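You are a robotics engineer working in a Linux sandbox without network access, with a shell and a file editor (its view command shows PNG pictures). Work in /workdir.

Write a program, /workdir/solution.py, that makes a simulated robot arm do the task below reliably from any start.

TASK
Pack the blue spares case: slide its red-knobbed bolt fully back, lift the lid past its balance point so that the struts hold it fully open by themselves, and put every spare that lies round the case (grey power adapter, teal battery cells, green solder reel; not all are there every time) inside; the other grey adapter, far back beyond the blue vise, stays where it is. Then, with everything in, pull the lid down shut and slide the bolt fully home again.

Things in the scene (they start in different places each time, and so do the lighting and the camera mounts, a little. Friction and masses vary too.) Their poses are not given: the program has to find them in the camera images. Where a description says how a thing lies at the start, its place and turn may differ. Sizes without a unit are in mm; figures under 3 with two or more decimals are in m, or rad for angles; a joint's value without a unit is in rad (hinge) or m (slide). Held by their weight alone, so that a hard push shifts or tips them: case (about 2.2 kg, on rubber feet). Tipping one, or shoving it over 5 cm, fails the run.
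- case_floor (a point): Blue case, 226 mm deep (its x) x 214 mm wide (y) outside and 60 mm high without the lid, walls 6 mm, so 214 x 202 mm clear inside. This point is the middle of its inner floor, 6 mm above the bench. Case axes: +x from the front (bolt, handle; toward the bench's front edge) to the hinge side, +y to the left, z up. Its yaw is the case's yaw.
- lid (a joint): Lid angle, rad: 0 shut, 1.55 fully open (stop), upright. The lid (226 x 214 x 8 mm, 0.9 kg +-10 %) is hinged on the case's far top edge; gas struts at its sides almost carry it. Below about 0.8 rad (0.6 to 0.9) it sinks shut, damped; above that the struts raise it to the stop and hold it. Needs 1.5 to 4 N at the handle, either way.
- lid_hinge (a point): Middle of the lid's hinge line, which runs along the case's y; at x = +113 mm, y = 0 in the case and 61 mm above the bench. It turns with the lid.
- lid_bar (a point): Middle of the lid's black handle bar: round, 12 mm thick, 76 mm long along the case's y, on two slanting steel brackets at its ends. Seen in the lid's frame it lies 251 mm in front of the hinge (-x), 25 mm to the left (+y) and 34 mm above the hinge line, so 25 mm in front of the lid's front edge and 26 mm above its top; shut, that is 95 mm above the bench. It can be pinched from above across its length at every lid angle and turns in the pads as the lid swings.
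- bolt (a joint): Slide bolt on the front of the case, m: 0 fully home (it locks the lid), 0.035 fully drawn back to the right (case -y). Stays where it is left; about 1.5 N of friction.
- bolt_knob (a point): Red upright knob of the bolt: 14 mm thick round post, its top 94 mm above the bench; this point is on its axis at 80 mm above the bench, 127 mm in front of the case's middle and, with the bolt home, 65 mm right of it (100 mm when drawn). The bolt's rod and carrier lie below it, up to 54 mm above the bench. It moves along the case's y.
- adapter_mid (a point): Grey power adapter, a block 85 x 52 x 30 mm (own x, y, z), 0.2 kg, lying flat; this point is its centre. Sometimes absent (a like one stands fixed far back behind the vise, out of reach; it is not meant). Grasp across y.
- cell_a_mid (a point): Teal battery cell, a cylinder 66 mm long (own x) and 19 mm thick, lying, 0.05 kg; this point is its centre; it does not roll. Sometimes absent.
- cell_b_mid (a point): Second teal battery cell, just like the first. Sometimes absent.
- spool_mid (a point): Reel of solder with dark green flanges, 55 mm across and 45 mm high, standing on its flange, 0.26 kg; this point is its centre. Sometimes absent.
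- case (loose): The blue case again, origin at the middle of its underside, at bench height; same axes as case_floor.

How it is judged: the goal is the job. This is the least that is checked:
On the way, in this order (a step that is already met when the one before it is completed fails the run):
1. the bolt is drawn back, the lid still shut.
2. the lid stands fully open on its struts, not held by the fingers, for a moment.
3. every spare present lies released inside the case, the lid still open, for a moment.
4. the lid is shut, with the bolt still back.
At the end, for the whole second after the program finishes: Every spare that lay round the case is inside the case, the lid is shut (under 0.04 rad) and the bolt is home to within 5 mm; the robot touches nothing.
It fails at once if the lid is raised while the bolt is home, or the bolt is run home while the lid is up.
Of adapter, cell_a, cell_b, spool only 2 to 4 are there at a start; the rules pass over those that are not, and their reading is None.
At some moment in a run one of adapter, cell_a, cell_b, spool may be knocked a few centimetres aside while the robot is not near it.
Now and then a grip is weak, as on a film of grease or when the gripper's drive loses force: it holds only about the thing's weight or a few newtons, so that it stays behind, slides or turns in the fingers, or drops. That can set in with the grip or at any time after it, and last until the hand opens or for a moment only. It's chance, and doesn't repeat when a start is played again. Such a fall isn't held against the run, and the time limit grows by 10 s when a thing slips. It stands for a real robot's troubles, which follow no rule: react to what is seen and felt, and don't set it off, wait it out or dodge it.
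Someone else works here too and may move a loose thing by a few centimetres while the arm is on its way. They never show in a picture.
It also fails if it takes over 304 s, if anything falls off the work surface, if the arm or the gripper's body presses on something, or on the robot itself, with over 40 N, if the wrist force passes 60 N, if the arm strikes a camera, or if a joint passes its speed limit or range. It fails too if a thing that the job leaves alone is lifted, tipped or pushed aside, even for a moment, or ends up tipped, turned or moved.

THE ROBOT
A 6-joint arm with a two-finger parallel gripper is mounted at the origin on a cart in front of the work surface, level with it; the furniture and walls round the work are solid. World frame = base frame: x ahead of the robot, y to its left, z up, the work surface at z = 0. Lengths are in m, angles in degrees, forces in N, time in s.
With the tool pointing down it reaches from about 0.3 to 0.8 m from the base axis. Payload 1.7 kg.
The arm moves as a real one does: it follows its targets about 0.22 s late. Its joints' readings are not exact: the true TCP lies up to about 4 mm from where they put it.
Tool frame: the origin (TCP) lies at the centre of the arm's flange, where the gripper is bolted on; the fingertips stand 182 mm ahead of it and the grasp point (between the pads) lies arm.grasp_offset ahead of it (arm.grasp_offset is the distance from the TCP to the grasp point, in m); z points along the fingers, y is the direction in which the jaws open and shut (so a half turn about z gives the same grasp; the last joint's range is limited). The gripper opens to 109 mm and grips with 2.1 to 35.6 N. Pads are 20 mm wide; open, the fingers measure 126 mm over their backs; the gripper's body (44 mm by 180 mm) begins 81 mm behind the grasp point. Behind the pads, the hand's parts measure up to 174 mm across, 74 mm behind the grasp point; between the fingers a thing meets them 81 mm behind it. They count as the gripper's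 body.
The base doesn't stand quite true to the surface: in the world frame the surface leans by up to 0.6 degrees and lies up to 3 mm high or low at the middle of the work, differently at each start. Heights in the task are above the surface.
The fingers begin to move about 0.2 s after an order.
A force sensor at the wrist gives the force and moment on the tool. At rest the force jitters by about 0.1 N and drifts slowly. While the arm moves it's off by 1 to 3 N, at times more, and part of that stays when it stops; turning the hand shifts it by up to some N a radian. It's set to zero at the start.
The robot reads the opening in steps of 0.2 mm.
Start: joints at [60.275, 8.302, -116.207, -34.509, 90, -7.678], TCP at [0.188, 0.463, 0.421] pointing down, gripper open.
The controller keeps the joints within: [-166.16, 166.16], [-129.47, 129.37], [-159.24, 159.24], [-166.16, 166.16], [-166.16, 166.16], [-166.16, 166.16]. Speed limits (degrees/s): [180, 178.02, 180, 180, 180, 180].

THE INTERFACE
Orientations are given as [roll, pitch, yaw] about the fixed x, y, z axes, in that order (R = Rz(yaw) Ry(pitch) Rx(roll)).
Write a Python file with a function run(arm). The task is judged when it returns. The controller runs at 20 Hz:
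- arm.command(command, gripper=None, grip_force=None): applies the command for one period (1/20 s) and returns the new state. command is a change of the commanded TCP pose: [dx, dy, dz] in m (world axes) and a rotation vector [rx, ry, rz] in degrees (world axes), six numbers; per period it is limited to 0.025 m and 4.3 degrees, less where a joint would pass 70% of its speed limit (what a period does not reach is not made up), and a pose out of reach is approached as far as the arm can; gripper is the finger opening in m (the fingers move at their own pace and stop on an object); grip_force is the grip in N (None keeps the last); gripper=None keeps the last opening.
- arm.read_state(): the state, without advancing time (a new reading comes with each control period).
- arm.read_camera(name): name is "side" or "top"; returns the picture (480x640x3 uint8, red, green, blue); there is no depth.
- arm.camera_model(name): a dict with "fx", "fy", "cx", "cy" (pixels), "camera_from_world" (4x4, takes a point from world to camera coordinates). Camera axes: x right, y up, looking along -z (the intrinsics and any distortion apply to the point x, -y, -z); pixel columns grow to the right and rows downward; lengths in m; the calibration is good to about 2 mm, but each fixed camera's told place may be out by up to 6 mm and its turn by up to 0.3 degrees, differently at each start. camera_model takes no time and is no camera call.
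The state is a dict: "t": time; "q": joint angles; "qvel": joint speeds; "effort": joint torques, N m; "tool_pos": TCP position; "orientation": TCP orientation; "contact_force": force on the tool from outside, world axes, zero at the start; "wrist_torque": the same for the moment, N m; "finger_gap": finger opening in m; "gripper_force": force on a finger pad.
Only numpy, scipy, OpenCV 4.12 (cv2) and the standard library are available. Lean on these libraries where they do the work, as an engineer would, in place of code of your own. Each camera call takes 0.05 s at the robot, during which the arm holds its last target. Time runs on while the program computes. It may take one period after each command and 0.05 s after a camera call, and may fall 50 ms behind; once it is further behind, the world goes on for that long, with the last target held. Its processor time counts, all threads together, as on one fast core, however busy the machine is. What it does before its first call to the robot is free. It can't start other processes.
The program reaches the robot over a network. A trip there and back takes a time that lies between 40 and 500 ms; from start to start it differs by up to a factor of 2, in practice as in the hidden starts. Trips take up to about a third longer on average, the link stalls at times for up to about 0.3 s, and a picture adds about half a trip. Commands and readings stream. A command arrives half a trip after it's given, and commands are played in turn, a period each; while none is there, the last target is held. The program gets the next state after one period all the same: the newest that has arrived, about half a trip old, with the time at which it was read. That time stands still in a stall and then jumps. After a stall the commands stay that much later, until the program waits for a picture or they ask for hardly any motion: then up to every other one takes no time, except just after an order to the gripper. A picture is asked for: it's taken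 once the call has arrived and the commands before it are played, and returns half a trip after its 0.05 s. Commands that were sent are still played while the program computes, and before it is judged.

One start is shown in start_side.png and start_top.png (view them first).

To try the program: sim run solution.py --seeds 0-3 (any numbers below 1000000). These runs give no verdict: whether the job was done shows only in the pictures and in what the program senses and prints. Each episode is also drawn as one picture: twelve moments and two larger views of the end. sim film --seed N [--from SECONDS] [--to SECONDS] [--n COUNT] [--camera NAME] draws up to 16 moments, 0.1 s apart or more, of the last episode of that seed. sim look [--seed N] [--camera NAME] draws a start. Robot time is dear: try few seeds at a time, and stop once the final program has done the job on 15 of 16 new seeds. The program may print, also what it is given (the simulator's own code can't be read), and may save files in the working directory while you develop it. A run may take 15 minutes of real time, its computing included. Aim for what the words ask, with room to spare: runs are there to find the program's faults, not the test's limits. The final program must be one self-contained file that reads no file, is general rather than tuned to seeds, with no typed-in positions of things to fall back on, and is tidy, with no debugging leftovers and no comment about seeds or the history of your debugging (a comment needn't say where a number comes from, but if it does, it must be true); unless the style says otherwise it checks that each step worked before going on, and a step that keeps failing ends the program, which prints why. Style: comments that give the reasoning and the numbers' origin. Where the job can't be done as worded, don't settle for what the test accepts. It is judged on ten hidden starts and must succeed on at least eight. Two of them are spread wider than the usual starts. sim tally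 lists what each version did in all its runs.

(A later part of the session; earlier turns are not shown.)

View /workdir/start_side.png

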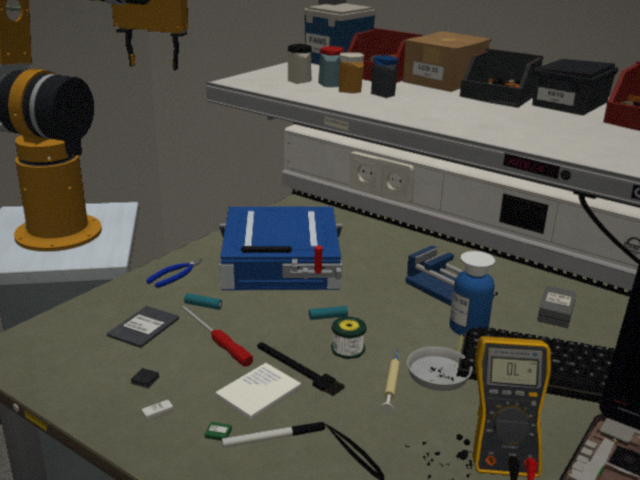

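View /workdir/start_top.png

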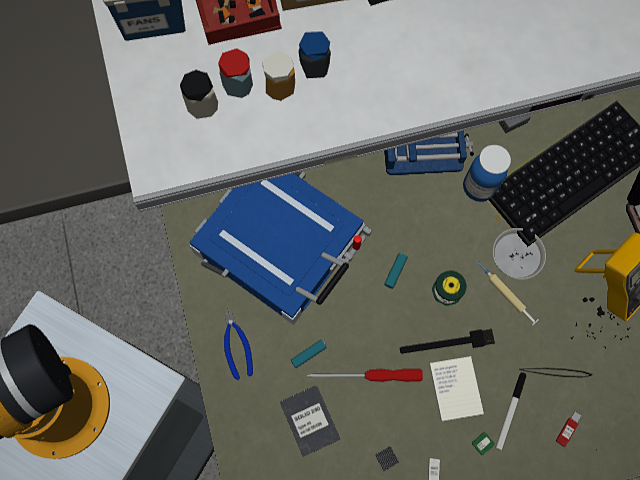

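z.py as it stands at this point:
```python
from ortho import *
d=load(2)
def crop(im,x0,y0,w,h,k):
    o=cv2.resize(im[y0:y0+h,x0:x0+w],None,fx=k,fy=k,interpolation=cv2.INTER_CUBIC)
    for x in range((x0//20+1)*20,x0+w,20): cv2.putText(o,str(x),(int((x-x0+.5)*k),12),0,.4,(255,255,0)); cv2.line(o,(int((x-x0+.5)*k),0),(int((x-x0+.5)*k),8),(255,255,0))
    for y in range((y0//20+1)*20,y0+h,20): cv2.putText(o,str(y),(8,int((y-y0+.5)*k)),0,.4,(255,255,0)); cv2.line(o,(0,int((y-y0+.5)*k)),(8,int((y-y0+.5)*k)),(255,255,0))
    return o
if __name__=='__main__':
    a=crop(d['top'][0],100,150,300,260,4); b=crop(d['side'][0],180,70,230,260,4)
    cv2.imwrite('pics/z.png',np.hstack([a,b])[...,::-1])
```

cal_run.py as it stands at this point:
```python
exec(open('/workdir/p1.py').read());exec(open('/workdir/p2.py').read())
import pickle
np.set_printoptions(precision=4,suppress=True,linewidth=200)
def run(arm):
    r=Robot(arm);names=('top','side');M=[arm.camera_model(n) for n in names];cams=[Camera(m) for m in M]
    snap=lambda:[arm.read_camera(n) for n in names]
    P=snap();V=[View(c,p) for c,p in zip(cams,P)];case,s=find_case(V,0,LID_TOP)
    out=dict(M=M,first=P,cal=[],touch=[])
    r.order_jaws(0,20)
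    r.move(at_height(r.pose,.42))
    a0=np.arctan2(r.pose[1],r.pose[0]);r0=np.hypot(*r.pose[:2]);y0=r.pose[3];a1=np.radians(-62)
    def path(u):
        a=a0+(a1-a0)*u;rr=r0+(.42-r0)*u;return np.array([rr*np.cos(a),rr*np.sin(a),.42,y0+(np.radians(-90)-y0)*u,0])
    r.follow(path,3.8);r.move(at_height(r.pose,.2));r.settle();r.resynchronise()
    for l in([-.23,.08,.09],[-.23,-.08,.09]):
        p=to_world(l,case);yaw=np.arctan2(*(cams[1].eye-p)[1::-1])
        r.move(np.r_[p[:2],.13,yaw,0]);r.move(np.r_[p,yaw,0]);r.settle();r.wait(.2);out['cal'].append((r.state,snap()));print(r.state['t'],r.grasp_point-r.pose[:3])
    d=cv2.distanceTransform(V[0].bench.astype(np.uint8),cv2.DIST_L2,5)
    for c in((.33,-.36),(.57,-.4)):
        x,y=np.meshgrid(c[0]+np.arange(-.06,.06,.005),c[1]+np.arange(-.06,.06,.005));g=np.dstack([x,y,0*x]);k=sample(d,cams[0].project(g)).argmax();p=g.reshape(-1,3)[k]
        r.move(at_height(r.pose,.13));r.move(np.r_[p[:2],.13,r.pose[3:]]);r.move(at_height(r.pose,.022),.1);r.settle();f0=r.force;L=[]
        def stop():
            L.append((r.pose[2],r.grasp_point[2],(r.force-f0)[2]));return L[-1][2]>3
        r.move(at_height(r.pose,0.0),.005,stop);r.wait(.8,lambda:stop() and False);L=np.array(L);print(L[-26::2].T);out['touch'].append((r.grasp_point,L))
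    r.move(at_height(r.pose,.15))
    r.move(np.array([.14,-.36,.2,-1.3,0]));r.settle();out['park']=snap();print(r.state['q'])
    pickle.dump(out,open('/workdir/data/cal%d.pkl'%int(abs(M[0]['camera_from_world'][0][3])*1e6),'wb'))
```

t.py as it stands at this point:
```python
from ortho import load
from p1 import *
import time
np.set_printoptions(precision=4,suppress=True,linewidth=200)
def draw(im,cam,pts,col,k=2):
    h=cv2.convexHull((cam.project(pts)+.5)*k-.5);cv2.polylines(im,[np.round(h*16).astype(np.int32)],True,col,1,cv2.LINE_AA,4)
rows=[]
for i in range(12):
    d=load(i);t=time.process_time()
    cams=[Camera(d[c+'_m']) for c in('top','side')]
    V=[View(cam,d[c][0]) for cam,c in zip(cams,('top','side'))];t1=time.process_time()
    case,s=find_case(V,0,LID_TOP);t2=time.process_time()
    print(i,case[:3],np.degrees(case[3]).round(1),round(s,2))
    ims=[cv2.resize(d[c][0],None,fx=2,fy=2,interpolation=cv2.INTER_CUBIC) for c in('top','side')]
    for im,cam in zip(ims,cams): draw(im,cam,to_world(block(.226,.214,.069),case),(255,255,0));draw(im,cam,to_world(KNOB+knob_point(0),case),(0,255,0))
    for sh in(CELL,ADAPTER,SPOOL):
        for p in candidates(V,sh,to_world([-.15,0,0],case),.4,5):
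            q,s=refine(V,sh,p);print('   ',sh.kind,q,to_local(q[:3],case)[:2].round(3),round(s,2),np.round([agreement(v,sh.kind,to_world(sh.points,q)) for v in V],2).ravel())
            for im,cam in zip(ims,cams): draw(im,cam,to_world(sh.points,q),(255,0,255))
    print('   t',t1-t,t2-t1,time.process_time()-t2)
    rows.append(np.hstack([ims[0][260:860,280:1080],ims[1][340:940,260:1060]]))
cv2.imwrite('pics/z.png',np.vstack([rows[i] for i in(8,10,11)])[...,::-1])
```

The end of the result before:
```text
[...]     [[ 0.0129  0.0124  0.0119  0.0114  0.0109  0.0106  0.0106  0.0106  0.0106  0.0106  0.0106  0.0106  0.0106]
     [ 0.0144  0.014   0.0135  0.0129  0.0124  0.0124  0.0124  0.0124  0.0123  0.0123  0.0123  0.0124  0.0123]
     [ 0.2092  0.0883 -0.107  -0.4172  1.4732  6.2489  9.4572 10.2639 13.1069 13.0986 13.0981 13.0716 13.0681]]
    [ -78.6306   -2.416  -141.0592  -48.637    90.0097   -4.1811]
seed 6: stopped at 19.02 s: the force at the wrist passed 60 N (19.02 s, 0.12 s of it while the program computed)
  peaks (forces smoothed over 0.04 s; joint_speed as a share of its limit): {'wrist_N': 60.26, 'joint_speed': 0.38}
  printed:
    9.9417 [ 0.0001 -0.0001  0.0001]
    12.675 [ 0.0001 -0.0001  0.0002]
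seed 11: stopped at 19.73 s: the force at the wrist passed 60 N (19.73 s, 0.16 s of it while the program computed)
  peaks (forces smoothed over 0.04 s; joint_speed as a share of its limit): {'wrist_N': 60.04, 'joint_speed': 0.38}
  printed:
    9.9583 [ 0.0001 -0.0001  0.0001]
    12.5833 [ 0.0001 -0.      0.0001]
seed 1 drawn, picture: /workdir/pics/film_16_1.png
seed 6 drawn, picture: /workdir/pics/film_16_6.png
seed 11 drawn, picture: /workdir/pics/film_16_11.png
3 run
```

```bash
cd /workdir; ls data/cal*; cat > t.py <<'E'
exec(open('/workdir/p1.py').read());exec(open('/workdir/p2.py').read())
import pickle,glob
np.set_printoptions(precision=4,suppress=True,linewidth=200)
def draw(im,px,col,k):
    h=cv2.convexHull((px.astype(np.float32)+.5)*k-.5);cv2.polylines(im,[np.round(h*16).astype(np.int32)],True,col,1,cv2.LINE_AA,4)
o=pickle.load(open(glob.glob('data/cal*')[0],'rb'))
cams=[Camera(m) for m in o['M']];rows=[]
for s,P in o['cal']:
    V=[View(c,p) for c,p in zip(cams,P)];R=Rotation.from_euler('xyz',s['orientation'],degrees=True);row=[]
    for i,v in enumerate(V):
        E=np.clip(v.warmth,.2,.6)-.2 if i else np.clip(np.maximum(v.warmth-.2,(v.brightness-1.1)*.7),0,.4)
        E=E/.2
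        def px(p): return v.camera.project(R.apply(box((.022,.022) if i else (-p[4],p[4]),(-p[3],p[3]),(p[2],.0898)))+s['tool_pos'])+p[:2].astype(np.float32)
        p=np.array([0,0,.015,.09,.022])
        for d,st in((8,[4,4,0,0,0]),(2,[1,1,.002*i,.002,.001*(1-i)])): p,sc=maximise(lambda p:edge_score(E,px(p),d),p,st)
        print(i,p,sc)
        k=5;im=cv2.resize(P[i],None,fx=k,fy=k,interpolation=cv2.INTER_CUBIC);draw(im,px(p),(0,255,0),k);c=(px(p).mean(0)*k).astype(int);row.append(im[c[1]-350:c[1]+350,c[0]-450:c[0]+450])
    rows.append(np.hstack(row))
cv2.imwrite('pics/z.png',np.vstack(rows)[...,::-1])
cv2.imwrite('pics/z2.png',np.hstack(o['park'])[...,::-1])
E
python3 t.py
```

View /workdir/pics/z.png

View /workdir/pics/z2.png

```text
data/cal430037.pkl
0 [-3.7681  0.5498  0.015   0.0919  0.0225] 0.7481584548950195
1 [ 1.0406 -0.9428  0.0072  0.0898  0.022 ] 0.9257702231407166
0 [-2.8068  0.4581  0.015   0.0919  0.022 ] 0.6482309699058533
1 [ 2.042  -0.6037  0.0076  0.0899  0.022 ] 0.9142391681671143
```

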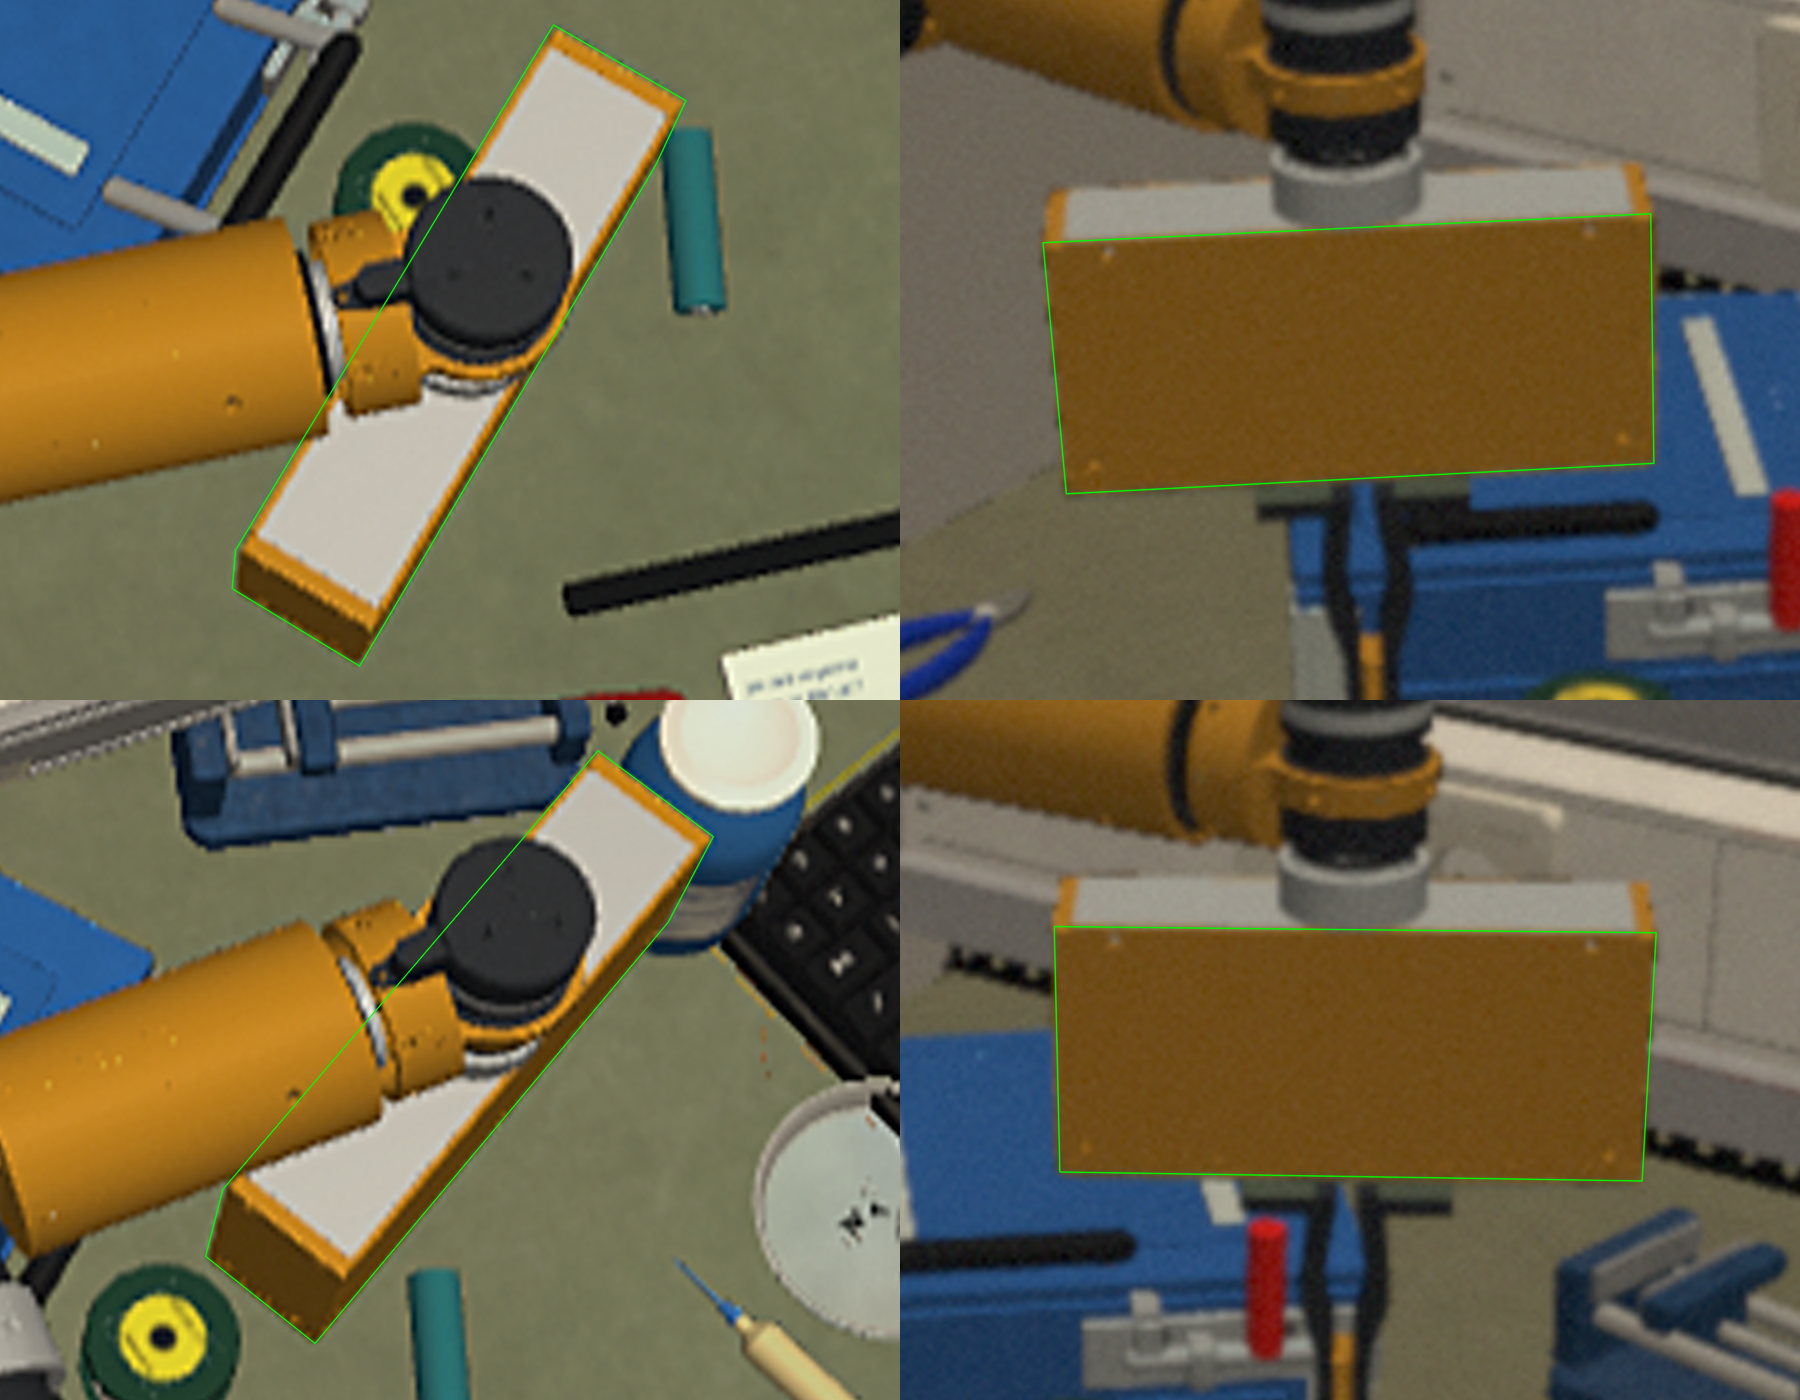

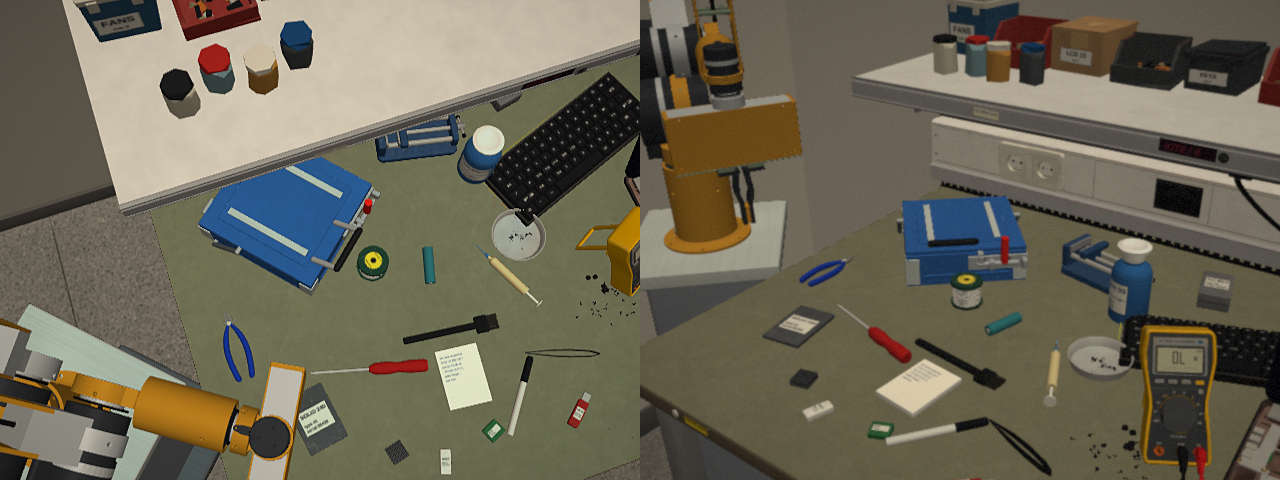

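```bash
cd /workdir; cat > p3.py <<'E'


def hand_offset(view, robot_pose, face_on):
    """Where the hand's body should be in a picture, and how far from there it is, in pixels."""
    position, rotation = robot_pose
    body = box((0.022 if face_on else -0.022, 0.022), (-0.090, 0.090), (0.0076, 0.0898))
    points = position + rotation.apply(body)
    evidence = view.warmth - 0.2
    if not face_on:
        evidence = np.maximum(evidence, 0.7 * (view.brightness - 1.1))
    evidence = np.clip(evidence, 0, 0.4) / 0.2
    pixels = view.camera.project(points)
    shift = np.zeros(2)
    for depth in (10.0, 5.0, 2.0):
        shift, score = maximise(lambda s: edge_score(evidence, pixels + s.astype(np.float32), depth),
                                shift, [depth / 2] * 2)
    return points.mean(axis=0), shift, score
E
cat > cal_run.py <<'E'
for f in '123': exec(open('/workdir/p%s.py'%f).read())
import pickle
np.set_printoptions(precision=4,suppress=True,linewidth=200)
def run(arm):
    r=Robot(arm);names=('top','side');M=[arm.camera_model(n) for n in names];cams=[Camera(m) for m in M]
    snap=lambda:[arm.read_camera(n) for n in names]
    P=snap();V=[View(c,p) for c,p in zip(cams,P)];case,s=find_case(V,0,LID_TOP)
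    out=dict(M=M,first=P,cal=[],touch=[])
    r.order_jaws(0,20)
    r.move(at_height(r.pose,.42))
    a0=np.arctan2(r.pose[1],r.pose[0]);r0=np.hypot(*r.pose[:2]);y0=r.pose[3];a1=np.radians(-62)
    def path(u):
        a=a0+(a1-a0)*u;rr=r0+(.42-r0)*u;return np.array([rr*np.cos(a),rr*np.sin(a),.42,y0+(np.radians(-90)-y0)*u,0])
    r.follow(path,3.8);r.move(at_height(r.pose,.2));r.settle();r.resynchronise();S=[]
    for l in([-.23,.12,.2],[-.33,.0,.2],[-.33,.0,.085],[-.21,.12,.085],[-.21,0,.085],[-.21,-.08,.085]):
        p=to_world(l,case);yaw=np.arctan2(*(cams[1].eye-p)[1::-1])
        r.move(np.r_[p,yaw,0]);r.settle();r.wait(.2);Q=snap();out['cal'].append((r.state,Q))
        h=[hand_offset(View(c,q),r.measured(),i) for i,(c,q) in enumerate(zip(cams,Q))];S.append([x[1] for x in h]);print(p,[(x[1].round(2),round(x[2],2)) for x in h])
    for c,s in zip(cams,np.mean(S[2:],0)): c.centre+=s
    case,s=find_case(V,0,LID_TOP);print('case',case)
    d=cv2.distanceTransform(V[0].bench.astype(np.uint8),cv2.DIST_L2,5)
    for c in((.57,-.36),(.33,-.36)):
        x,y=np.meshgrid(c[0]+np.arange(-.06,.06,.005),c[1]+np.arange(-.06,.06,.005));g=np.dstack([x,y,0*x]);k=sample(d,cams[0].project(g)).argmax();p=g.reshape(-1,3)[k]
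        r.move(at_height(r.pose,.12));r.move(np.r_[p[:2],.12,r.pose[3:]]);r.move(at_height(r.pose,case[2]+.0112+.005),.1);r.settle();f0=r.force;L=[]
        def stop():
            L.append((r.pose[2],r.grasp_point[2],(r.force-f0)[2]));return L[-1][2]>1.5
        r.move(at_height(r.pose,r.pose[2]-.011),.001,stop);t=r.grasp_point-.0112*UP;print('touch',t);out['touch'].append(t)
    r.move(at_height(r.pose,.15))
    pickle.dump(out,open('/workdir/data/cal%d.pkl'%int(abs(M[0]['camera_from_world'][0][3])*1e6),'wb'))
E
sim run cal_run.py --seeds 4,6,11
```

```text
seed 4: stopped at 22.67 s: the arm or the gripper's body pressed on something with over 40 N (gripper body/arm wrist3 on cleaner_c0) (22.67 s, 0.3 s of it while the program computed)
  peaks (forces smoothed over 0.04 s; joint_speed as a share of its limit): {'wrist_N': 45.54, 'joint_speed': 0.38}
  printed:
    [ 0.3655 -0.3564  0.1994] [(array([-2.53,  2.05]), np.float64(0.7)), (array([-1.28, -2.13]), np.float64(0.81))]
    [ 0.4813 -0.4612  0.1994] [(array([-1.08,  3.64]), np.float64(0.61)), (array([-1.14, -1.65]), np.float64(0.78))]
    [ 0.4813 -0.4612  0.0844] [(array([-1.2 ,  3.51]), np.float64(0.59)), (array([-0.84, -1.05]), np.float64(0.83))]
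    [ 0.3664 -0.3364  0.0844] [(array([-2.6 ,  1.82]), np.float64(0.66)), (array([-1.82, -1.91]), np.float64(0.81))]
    [ 0.4863 -0.3413  0.0844] [(array([-1.72,  2.04]), np.float64(0.58)), (array([-0.68, -1.56]), np.float64(0.81))]
    [ 0.5662 -0.3446  0.0844] [(array([-1.16,  2.51]), np.float64(0.58)), (array([-0.33, -1.22]), np.float64(0.81))]
    case [ 0.4992 -0.1309 -0.0042  1.5383]
seed 6: stopped at 30.10 s: the force at the wrist passed 60 N (30.1 s, 0.37 s of it while the program computed)
  peaks (forces smoothed over 0.04 s; joint_speed as a share of its limit): {'wrist_N': 72.48, 'joint_speed': 0.38}; upsets: ['adapter knocked at 21.9 s']
  printed:
    [ 0.3126 -0.367   0.2096] [(array([-0.6 ,  0.56]), np.float64(0.55)), (array([ 1.04, -6.49]), np.float64(0.88))]
    [ 0.4292 -0.4709  0.2096] [(array([1.52, 1.71]), np.float64(0.5)), (array([ 0.48, -6.71]), np.float64(0.87))]
    [ 0.4292 -0.4709  0.0946] [(array([1.47, 1.69]), np.float64(0.54)), (array([ 1.19, -6.29]), np.float64(0.86))]
    [ 0.3133 -0.347   0.0946] [(array([-0.63,  0.6 ]), np.float64(0.54)), (array([ 0.95, -6.28]), np.float64(0.85))]
    [ 0.4332 -0.351   0.0946] [(array([0.36, 0.4 ]), np.float64(0.44)), (array([ 1.47, -6.13]), np.float64(0.87))]
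    [ 0.5132 -0.3536  0.0946] [(array([0.72, 0.51]), np.float64(0.45)), (array([ 1.58, -6.  ]), np.float64(0.86))]
    case [ 0.4373 -0.1359 -0.0059  1.5396]
    touch [ 0.6261 -0.3604  0.0034]
seed 11: stopped at 23.17 s: the arm or the gripper's body pressed on something with over 40 N (gripper body/arm wrist3 on cleaner_c0) (23.17 s, 0.38 s of it while the program computed)
  peaks (forces smoothed over 0.04 s; joint_speed as a share of its limit): {'wrist_N': 47.18, 'joint_speed': 0.38}; upsets: ['cell_b knocked at 22.5 s']
  printed:
    [ 0.3168 -0.3358  0.2015] [(array([-1.11,  4.6 ]), np.float64(0.65)), (array([-1.46, -6.49]), np.float64(0.91))]
    [ 0.4281 -0.4454  0.2015] [(array([0.71, 5.62]), np.float64(0.54)), (array([-1.24, -6.58]), np.float64(0.9))]
    [ 0.4281 -0.4454  0.0865] [(array([0.38, 5.7 ]), np.float64(0.54)), (array([-1.03, -5.9 ]), np.float64(0.89))]
    [ 0.3185 -0.3158  0.0865] [(array([-1.74,  4.81]), np.float64(0.64)), (array([-1.57, -5.93]), np.float64(0.91))]
    [ 0.4381 -0.3258  0.0865] [(array([-0.69,  4.16]), np.float64(0.59)), (array([-0.98, -5.8 ]), np.float64(0.92))]
    [ 0.5178 -0.3325  0.0865] [(array([-0.16,  4.1 ]), np.float64(0.55)), (array([-0.74, -5.69]), np.float64(0.93))]
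    case [ 0.4629 -0.1128 -0.0131  1.4553]
seed 4 drawn, picture: /workdir/pics/film_19_4.png
seed 6 drawn, picture: /workdir/pics/film_19_6.png
seed 11 drawn, picture: /workdir/pics/film_19_11.png
3 run
```

```bash
cd /workdir; sed -i 's/(0.0076, 0.0898)/(0.0, 0.082)/' p3.py; cat > cal_run.py <<'E'
for f in '123': exec(open('/workdir/p%s.py'%f).read())
import pickle
np.set_printoptions(precision=4,suppress=True,linewidth=200)
def run(arm):
    r=Robot(arm);names=('top','side');M=[arm.camera_model(n) for n in names];cams=[Camera(m) for m in M]
    snap=lambda:[arm.read_camera(n) for n in names]
    P=snap();V=[View(c,p) for c,p in zip(cams,P)];case,s=find_case(V,0,LID_TOP)
    out=dict(M=M,first=P,cal=[],touch=[],pics=[])
    def save(): pickle.dump(out,open('/workdir/data/cal%d.pkl'%int(abs(M[0]['camera_from_world'][0][3])*1e6),'wb'))
    r.order_jaws(0,20)
    r.move(at_height(r.pose,.42))
    a0=np.arctan2(r.pose[1],r.pose[0]);r0=np.hypot(*r.pose[:2]);y0=r.pose[3];a1=np.radians(-62)
    def path(u):
        a=a0+(a1-a0)*u;rr=r0+(.42-r0)*u;return np.array([rr*np.cos(a),rr*np.sin(a),.42,y0+(np.radians(-90)-y0)*u,0])
    r.follow(path,3.8);r.move(at_height(r.pose,.2));r.settle();r.resynchronise();S=[]
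    for l in([-.23,.12,.2],[-.33,.0,.09],[-.21,-.08,.09],[-.21,0,.09],[-.21,.12,.09]):
        p=to_world(l,case);yaw=np.arctan2(*(cams[1].eye-p)[1::-1])
        r.move(np.r_[p,yaw,0]);r.settle();r.wait(.2);Q=snap();out['cal'].append((r.state,Q))
        h=[hand_offset(View(c,q),r.measured(),i) for i,(c,q) in enumerate(zip(cams,Q))];S.append([x[1] for x in h]);print(p,[(x[1].round(2),round(x[2],2)) for x in h])
    save()
    for c,s in zip(cams,np.mean(S[1:],0)): c.centre+=s
    case,s=find_case(V,0,LID_TOP);print('case',case)
    d=cv2.distanceTransform(V[0].bench.astype(np.uint8),cv2.DIST_L2,5)
    for c in((.34,-.36),(.52,-.42)):
        x,y=np.meshgrid(c[0]+np.arange(-.05,.05,.005),c[1]+np.arange(-.05,.05,.005));g=np.dstack([x,y,0*x]);k=sample(d,cams[0].project(g)).argmax();p=g.reshape(-1,3)[k]
        r.move(at_height(r.pose,.12));r.move(np.r_[p[:2],.12,r.pose[3:]]);r.move(at_height(r.pose,case[2]+.0112+.005),.1);r.settle();f0=r.force
        r.move(at_height(r.pose,r.pose[2]-.011),.001,lambda:(r.force-f0)[2]>1.5);t=r.grasp_point-.0112*UP;print('touch',t);out['touch'].append(t)
    r.move(at_height(r.pose,.14));save()
    def H(l,yaw): return np.r_[to_world(l,case),case[3]+yaw,0]
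    def log():
        L.append(np.r_[to_local(r.grasp_point,case),to_local(r.force-f0+case[:3],case),r.gap,r.state['gripper_force']])
    def park():
        r.move(np.array([.1,-.37,.2,-1.3,0]));r.settle();out['pics'].append(snap());save()
    r.order_jaws(.04,10);r.move(H(knob_point(0)+.14*UP,-np.pi));r.move(H(knob_point(0)+.088*UP,-np.pi),.05);r.settle();f0=r.force;L=[];r.jaws(0,10);log()
    r.move(H(knob_point(.0365)+.088*UP,-np.pi),.015,log);r.wait(.7,log);print(np.array(L)[::6]);r.jaws(.04)
    r.move(at_height(r.pose,.15));park()
    r.move(H(bar_point(0)+.06*UP,-np.pi/2));r.move(H(bar_point(0),-np.pi/2),.05);r.settle();f0=r.force;L=[];r.jaws(0,20);log()
    r.follow(lambda u:H(bar_point(1.5*u),-np.pi/2),7,lambda:log() or np.linalg.norm(r.force-f0)>20);r.settle(log);print(np.array(L)[::8]);r.jaws(.06);r.wait(1);print(r.force-f0)
    r.move(at_height(r.pose,.40));r.move(H([-.15,.1,.4],-np.pi/2));park()
E
sim run cal_run.py --seeds 4,6,11
```

```text
seed 4: ran (68.52 s, 0.39 s of it while the program computed)
  peaks (forces smoothed over 0.04 s; joint_speed as a share of its limit): {'wrist_N': 16.57, 'joint_speed': 0.38}
  printed:
    [ 0.3655 -0.3564  0.1994] [(array([-2.66,  3.34]), np.float64(0.71)), (array([-1.19,  2.85]), np.float64(0.82))]
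    [ 0.4813 -0.4612  0.0894] [(array([-1.89,  4.81]), np.float64(0.62)), (array([-0.91,  3.71]), np.float64(0.82))]
    [ 0.5662 -0.3446  0.0894] [(array([-1.55,  4.1 ]), np.float64(0.56)), (array([-0.53,  3.  ]), np.float64(0.8))]
    [ 0.4863 -0.3413  0.0894] [(array([-1.95,  3.58]), np.float64(0.58)), (array([-0.91,  2.93]), np.float64(0.8))]
    [ 0.3664 -0.3364  0.0894] [(array([-2.5 ,  2.99]), np.float64(0.65)), (array([-1.73,  2.68]), np.float64(0.81))]
    case [ 0.4993 -0.1327  0.0063  1.5337]
    touch [ 0.3549 -0.3552  0.0059]
    touch [ 0.47   -0.47    0.0057]
    [[-0.127  -0.065   0.088  -0.0797  0.8228  0.9678  0.0134 10.0015]
     [-0.127  -0.065   0.0879 -0.0002  0.6628  0.9964  0.0134 10.0013]
     [-0.127  -0.0662  0.0878 -1.6438  1.3355  5.2086  0.0134 10.01  ]
     [-0.127  -0.0711  0.0879  0.2184  1.7807  2.9913  0.0134 10.0071]
     [-0.127  -0.0757  0.0879  0.0173  1.896   3.1435  0.0134 10.0049]
     [-0.1269 -0.0803  0.0879  0.4912  1.2799  3.0697  0.0134 10.004 ]
     [-0.1269 -0.0847  0.0879  0.0996  1.5545  2.761   0.0134 10.0036]
     [-0.1269 -0.0892  0.0878  1.0857  1.4316  2.2711  0.0134 10.0032]
     [-0.1269 -0.0939  0.0878  0.877   1.8362  1.6918  0.0134 10.0028]
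     [-0.1269 -0.0983  0.0878  1.1855  1.6713  1.6501  0.0134 10.0025]
     [-0.127  -0.1001  0.0876  3.812  10.7754  8.4993  0.0136 10.0269]
     [-0.127  -0.1007  0.0876  3.4374  9.9312  7.7204  0.0136 10.0222]]
    [[-0.1375  0.0249  0.0948  0.7815 -0.6991  1.4953  0.0113 19.999 ]
     [-0.1374  0.0249  0.0949  1.1795 -0.9735  0.3344  0.0113 19.9989]
     [-0.1346  0.0258  0.1105 -1.6723 -4.5434 -3.1112  0.0113 19.9806]
     [-0.1292  0.0258  0.1326 -2.6047 -4.9933 -2.0771  0.0113 19.9824]
     [-0.1219  0.0257  0.1544 -3.1581 -4.0267 -1.5988  0.0113 19.9833]
     [-0.1131  0.0256  0.1746 -4.0596 -3.1452  0.1348  0.0113 19.9854]
     [-0.1017  0.0256  0.1956 -4.5514 -2.7683  1.3413  0.0115 19.989 ]
     [-0.0892  0.0255  0.2144 -5.7896 -1.4178  2.6085  0.0115 19.9881]
     [-0.0749  0.0254  0.2323 -6.9191 -1.0317  4.0675  0.0115 19.9965]
     [-0.0607  0.0254  0.2473 -7.1992  1.8051  5.4375  0.0115 20.0014]
     [-0.048   0.0253  0.2589 -8.4861  3.5955  7.8084  0.0115 20.0103]
     [-0.0297  0.0251  0.2727 -7.9315  4.3694  8.4437  0.0115 19.9933]
     [-0.0099  0.0251  0.2845 -6.7752  5.4979 10.8678  0.0115 19.9905]
     [ 0.0111  0.025   0.2944 -5.657   8.2719 12.1163  0.0115 19.9868]
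     [ 0.0325  0.025   0.3022 -4.8789  8.0341 13.1221  0.0113 19.9831]
     [ 0.0555  0.025   0.3082 -2.6139  9.3031 13.0896  0.0113 19.9789]
     [ 0.0787  0.025   0.312  -0.3848 11.6072 12.4481  0.0113 19.9744]
     [ 0.1022  0.025   0.3137  0.9004  9.942  12.042   0.0113 19.9707]
     [ 0.1232  0.0254  0.3134  2.2199  7.3797  4.2129  0.0113 19.9769]
     [ 0.1288  0.0257  0.313   1.4692 -0.7181 -1.3591  0.0113 19.9962]]
    [-0.3227 -0.1564 -0.1114]
seed 6: ran (68.48 s, 0.5 s of it while the program computed)
  peaks (forces smoothed over 0.04 s; joint_speed as a share of its limit): {'wrist_N': 15.85, 'joint_speed': 0.38}; upsets: ['adapter knocked at 45.5 s']
  printed:
    [ 0.3126 -0.367   0.2096] [(array([-0.8,  1.8]), np.float64(0.55)), (array([ 1.44, -1.41]), np.float64(0.87))]
    [ 0.4292 -0.4709  0.0996] [(array([0.74, 2.85]), np.float64(0.56)), (array([ 1.25, -1.52]), np.float64(0.84))]
    [ 0.5132 -0.3536  0.0996] [(array([0.08, 2.22]), np.float64(0.46)), (array([ 1.43, -1.66]), np.float64(0.85))]
    [ 0.4332 -0.351   0.0996] [(array([0.11, 1.87]), np.float64(0.46)), (array([ 1.33, -1.59]), np.float64(0.85))]
    [ 0.3133 -0.347   0.0996] [(array([-0.48,  1.62]), np.float64(0.52)), (array([ 1.18, -1.7 ]), np.float64(0.84))]
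    case [ 0.4375 -0.1378  0.0047  1.537 ]
    touch [ 0.3151 -0.3149  0.0054]
    touch [ 0.495  -0.47    0.0042]
    [[-0.127  -0.0651  0.088   0.2716 -0.7974 -0.2749  0.0136 10.0014]
     [-0.127  -0.0651  0.0881  0.2611 -0.8753 -0.0721  0.0136 10.0019]
     [-0.1269 -0.0654  0.0878 -1.7461  1.689   5.8761  0.0136 10.0153]
     [-0.1269 -0.0699  0.0879 -0.2481  1.6164  3.607   0.0136 10.0136]
     [-0.1269 -0.0748  0.0879  0.4265  1.5522  3.213   0.0136 10.0097]
     [-0.127  -0.0791  0.0879  0.4309  1.6642  2.998   0.0136 10.0093]
     [-0.1269 -0.084   0.0878  0.8424  1.5631  2.7388  0.0136 10.009 ]
     [-0.1269 -0.0885  0.0878  0.6898  1.3149  2.2233  0.0136 10.0077]
     [-0.1269 -0.0931  0.0878  1.0101  1.7814  2.8842  0.0136 10.0073]
     [-0.1268 -0.0976  0.0877  1.5161  1.2956  2.0063  0.0136 10.0063]
     [-0.1269 -0.0998  0.0878  1.6886  1.4472  1.7943  0.0136 10.0057]
     [-0.1269 -0.1005  0.0876  3.693  10.7551  8.6935  0.0136 10.0339]]
    [[ -0.1376   0.0249   0.0949   0.6215  -0.5676   0.7067   0.0113  19.9959]
     [ -0.1377   0.0249   0.0949   0.4236  -0.502    0.2122   0.0113  19.996 ]
     [ -0.1348   0.0258   0.1096  -3.7566  -3.5171  -1.8323   0.0115  19.9788]
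     [ -0.1295   0.0257   0.1322  -4.1645  -3.436   -1.6818   0.0115  19.9802]
     [ -0.1224   0.0255   0.1536  -5.1618  -2.9149  -0.3517   0.0115  19.9802]
     [ -0.1136   0.0254   0.1744  -5.7427  -3.5635   0.6515   0.0115  19.982 ]
     [ -0.1024   0.0253   0.195   -5.6416  -1.8471   1.3733   0.0115  19.9855]
     [ -0.0898   0.0252   0.2143  -5.9945  -1.7367   3.1799   0.0115  19.9895]
     [ -0.0756   0.0251   0.2322  -8.2394  -1.2971   5.6596   0.0115  19.994 ]
     [ -0.0608   0.025    0.2481  -8.3752  -0.1736   7.1242   0.0115  19.9991]
     [ -0.0437   0.0248   0.2633 -10.4076   3.4375  10.2425   0.0115  20.0056]
     [ -0.0247   0.0247   0.2765  -8.7326   4.2103  11.9013   0.0115  19.9908]
     [ -0.0046   0.0246   0.2878  -7.0341   5.5176  12.4243   0.0115  19.987 ]
     [  0.0167   0.0245   0.2973  -5.351    5.8644  13.167    0.0115  19.983 ]
     [  0.0387   0.0245   0.3047  -5.0095   6.7604  14.292    0.0115  19.9796]
     [  0.0614   0.0244   0.31    -1.6209   6.8652  14.1553   0.0113  19.9771]
     [  0.0847   0.0244   0.3133  -1.426    8.2036  13.1936   0.0113  19.9739]
     [  0.1083   0.0245   0.3144   0.6574   7.7346  11.8954   0.0113  19.9732]
     [  0.1262   0.0247   0.3139   1.7393   1.3138   2.1002   0.0113  19.9838]]
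    [-0.3879 -0.0347  0.0408]
seed 11: ran (61.72 s, 0.47 s of it while the program computed)
  peaks (forces smoothed over 0.04 s; joint_speed as a share of its limit): {'wrist_N': 27.56, 'joint_speed': 0.38}; upsets: ['cell_b knocked at 26.9 s']
  printed:
    [ 0.3168 -0.3358  0.2015] [(array([-1.25,  6.01]), np.float64(0.66)), (array([-1.24, -1.44]), np.float64(0.91))]
    [ 0.4281 -0.4454  0.0915] [(array([-0.28,  6.8 ]), np.float64(0.56)), (array([-1.01, -1.09]), np.float64(0.9))]
    [ 0.5178 -0.3325  0.0915] [(array([-0.66,  5.84]), np.float64(0.54)), (array([-0.87, -1.31]), np.float64(0.93))]
    [ 0.4381 -0.3258  0.0915] [(array([-0.97,  5.84]), np.float64(0.59)), (array([-1.12, -1.3 ]), np.float64(0.92))]
    [ 0.3185 -0.3158  0.0915] [(array([-1.45,  5.88]), np.float64(0.63)), (array([-1.59, -1.36]), np.float64(0.92))]
    case [ 0.4629 -0.1143 -0.0022  1.4521]
    touch [ 0.385  -0.405  -0.0006]
    touch [ 0.495  -0.47    0.0002]
    [[-0.127  -0.065   0.0879 -0.4589  0.832   0.9768  0.0136 10.0001]
     [-0.127  -0.065   0.0879 -0.4074  0.8619  0.9868  0.0136 10.0001]
     [-0.1269 -0.0658  0.0879 -1.5522  1.5728  5.0429  0.0136 10.0034]
     [-0.1269 -0.0708  0.0879 -0.5777  1.5618  2.0901  0.0136 10.0006]
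     [-0.127  -0.0755  0.0879 -0.3678  1.7964  3.0741  0.0136 10.0021]
     [-0.127  -0.0801  0.088  -0.0988  1.3052  2.8055  0.0136 10.0022]
     [-0.127  -0.0848  0.088   0.1215  1.2516  3.5083  0.0136 10.0023]
     [-0.127  -0.0893  0.088   1.0102  1.234   4.0184  0.0136 10.0034]
     [-0.127  -0.0939  0.088   1.0085  1.1316  4.633   0.0136 10.0034]
     [-0.127  -0.0974  0.088   0.9886  1.4319  4.8101  0.0136 10.0039]
     [-0.1271 -0.0996  0.0877  2.5689 16.8086 16.2335  0.0136 10.0015]
     [-0.1271 -0.0998  0.0876  3.152  19.9006 18.8552  0.0138 10.0052]]
    [[ -0.1385   0.025    0.0951  -3.2248   0.8981  -0.7002   0.0115  19.9845]
     [ -0.1385   0.0251   0.0952  -5.0009   2.3111  -0.6252   0.0115  19.9844]
     [ -0.1358   0.0257   0.1093  -7.9398  -3.9619  -0.4897   0.0115  19.9716]
     [ -0.1305   0.0258   0.1312  -8.0339  -3.0264  -0.4346   0.0115  19.9834]
     [ -0.1233   0.0258   0.1528 -10.2489  -0.359    1.9788   0.0115  19.9944]
     [ -0.1143   0.0259   0.1738 -11.9299   1.0509   3.0935   0.0115  20.0037]
     [ -0.1037   0.0259   0.1935 -12.5424   3.7603   5.7539   0.0115  20.0141]
     [ -0.0909   0.0258   0.213  -13.6653   6.7423   7.4145   0.0115  20.0254]
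     [ -0.0768   0.0258   0.2309 -14.0688   9.7369   9.8437   0.0115  20.0368]
     [ -0.0637   0.0256   0.245  -13.8161  13.519   12.9169   0.0115  20.0523]
     [ -0.0624   0.0256   0.2462 -14.6578  13.3539  13.5851   0.0115  20.0477]
     [ -0.0624   0.0256   0.2462 -14.7698  13.1807  13.6646   0.0115  20.0473]
     [ -0.0624   0.0256   0.2462 -14.6679  13.0826  13.548    0.0115  20.0473]
     [ -0.0624   0.0256   0.2462 -14.6911  13.1325  13.5291   0.0115  20.0471]]
    [-0.4465  0.2159  0.2106]
seed 4 drawn, picture: /workdir/pics/film_22_4.png
seed 6 drawn, picture: /workdir/pics/film_22_6.png
seed 11 drawn, picture: /workdir/pics/film_22_11.png
3 run
```

```bash
cd /workdir; ls data/cal*; cat > t.py <<'E'
from z import *
rows=[]
for k in (432355,458826):
    o=pickle.load(open(f'data/cal{k}.pkl','rb'));a,b=o['pics'][-1]
    rows.append(np.hstack([crop(a,140,110,280,240,3),crop(b,170,70,280,240,3)]))
cv2.imwrite('pics/z.png',np.vstack(rows)[...,::-1])
E
python3 t.py
```

View /workdir/pics/z.png

View /workdir/pics/film_22_11.png

```text
data/cal430037.pkl
data/cal432355.pkl
data/cal438586.pkl
data/cal458826.pkl
```

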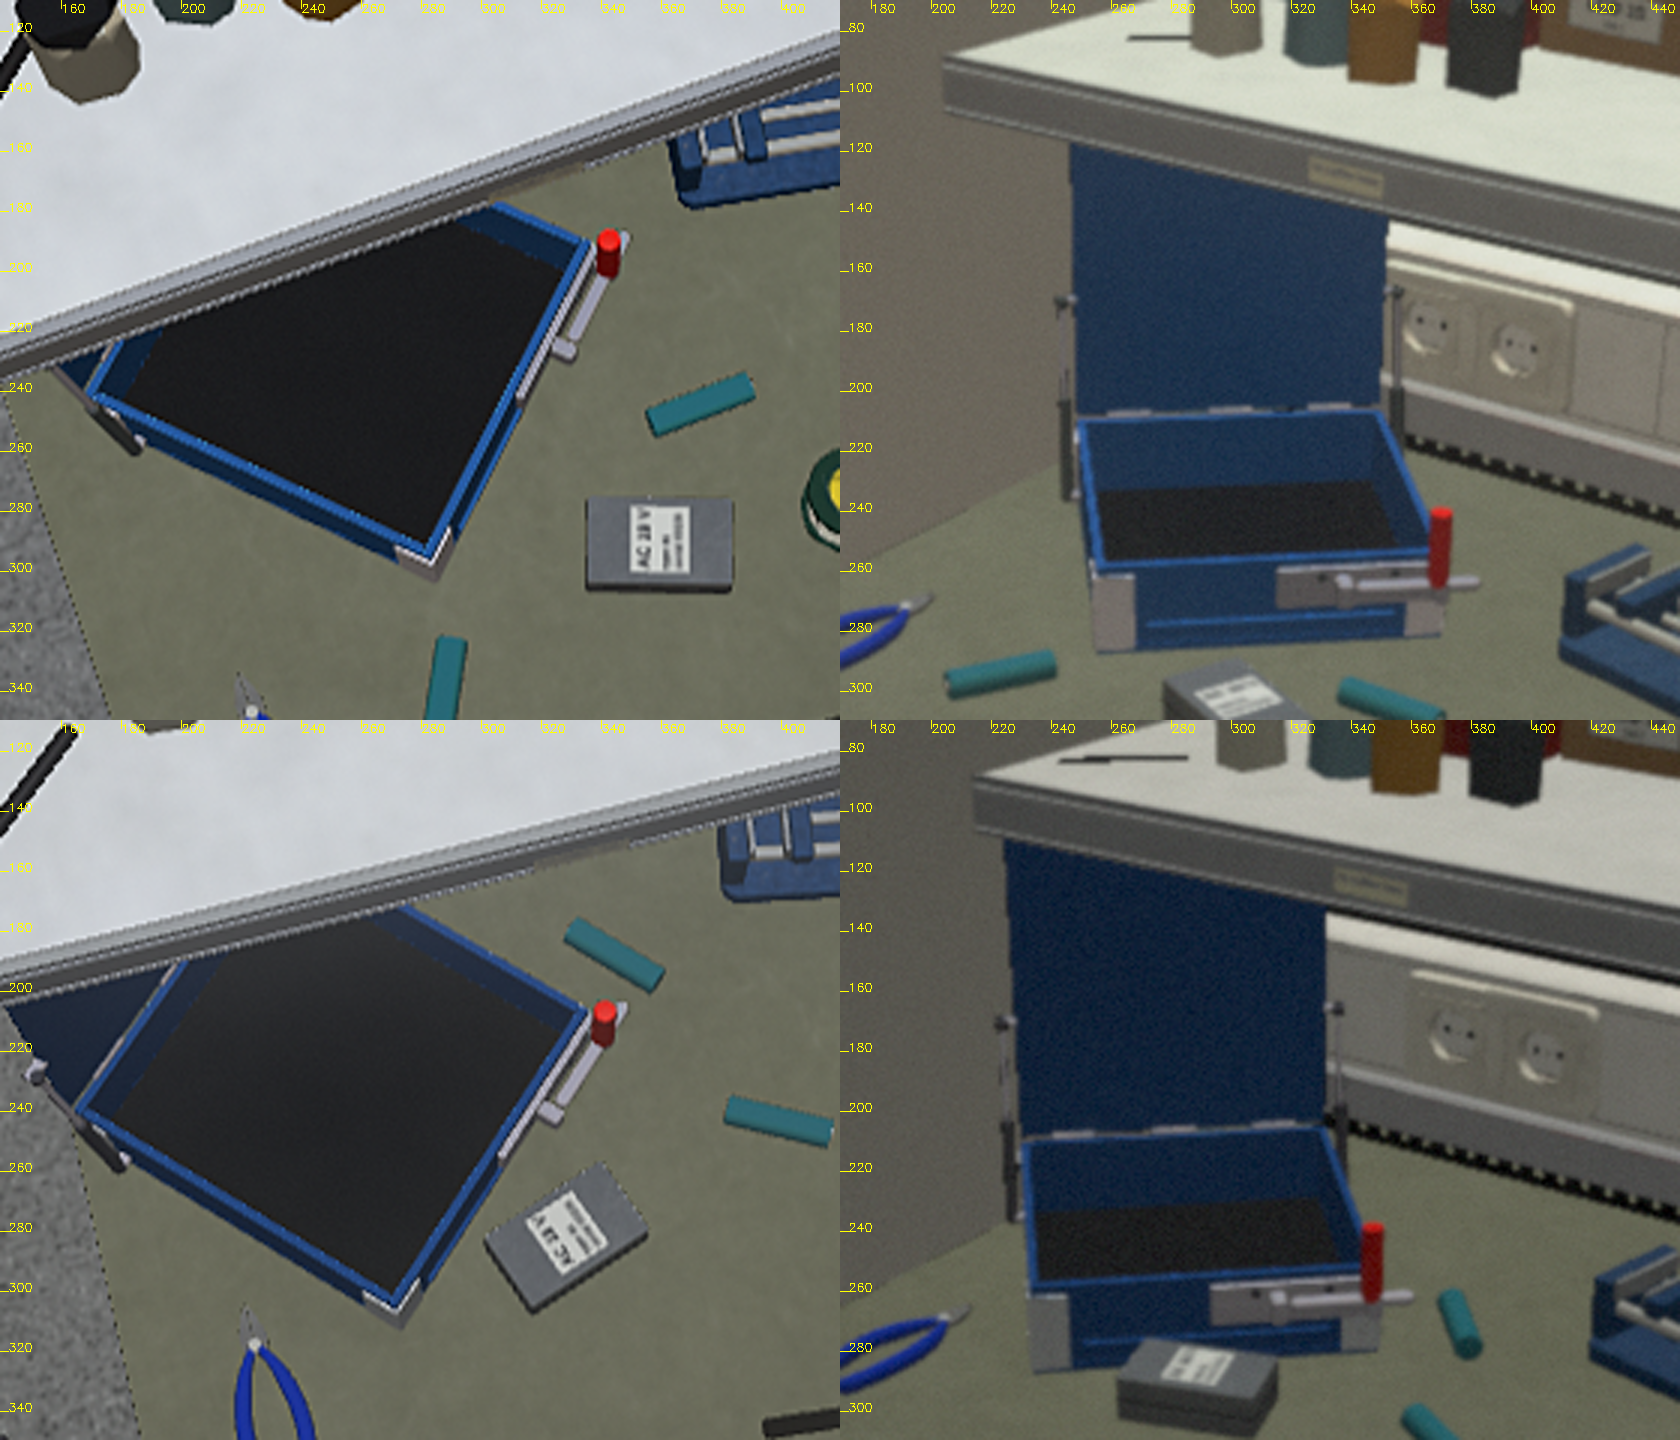

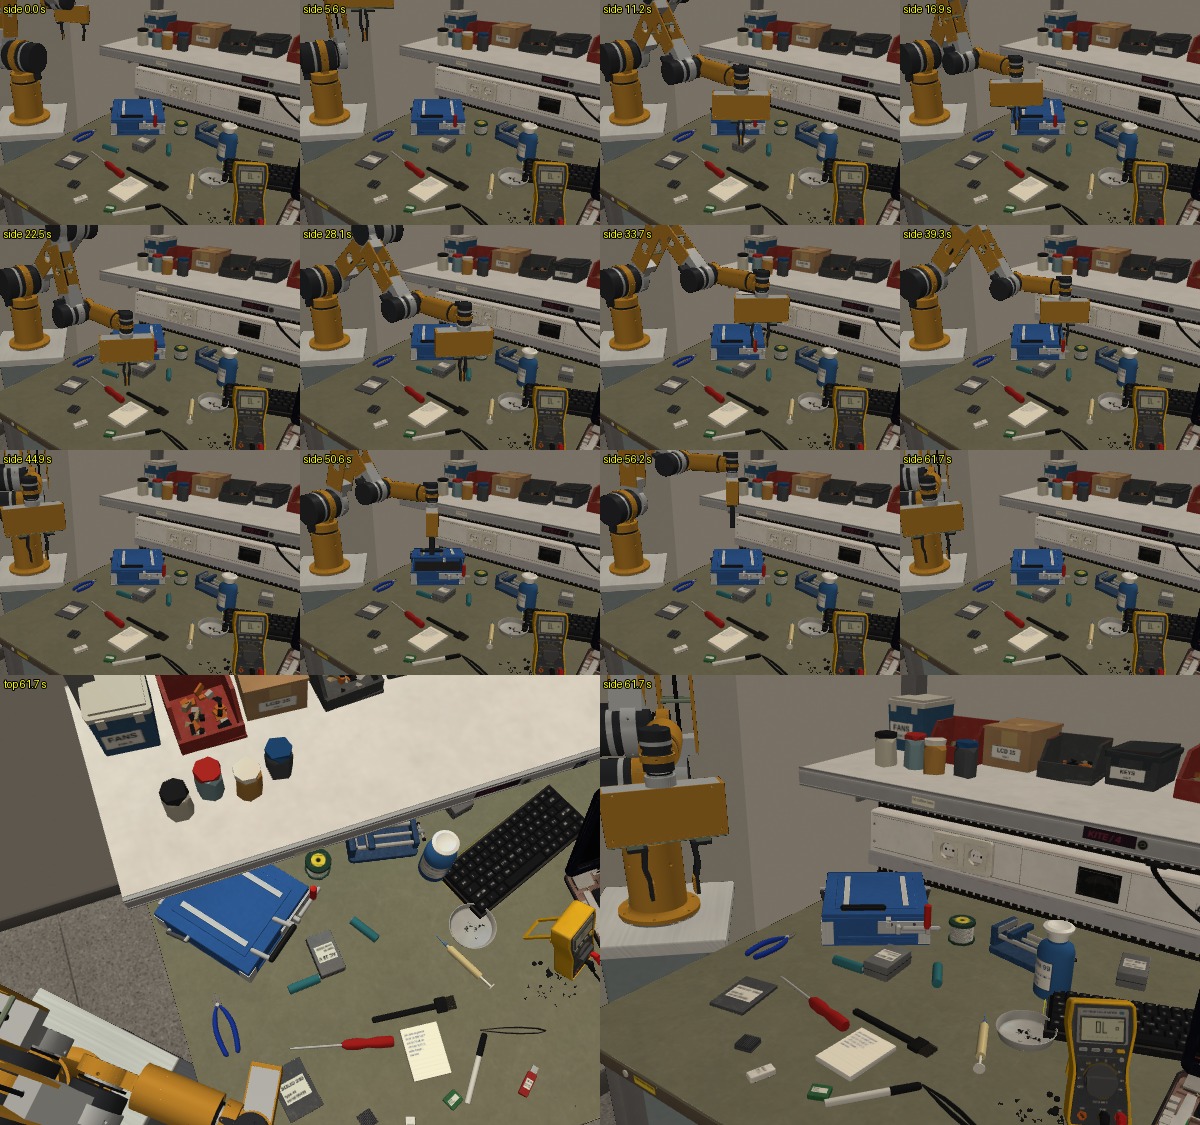

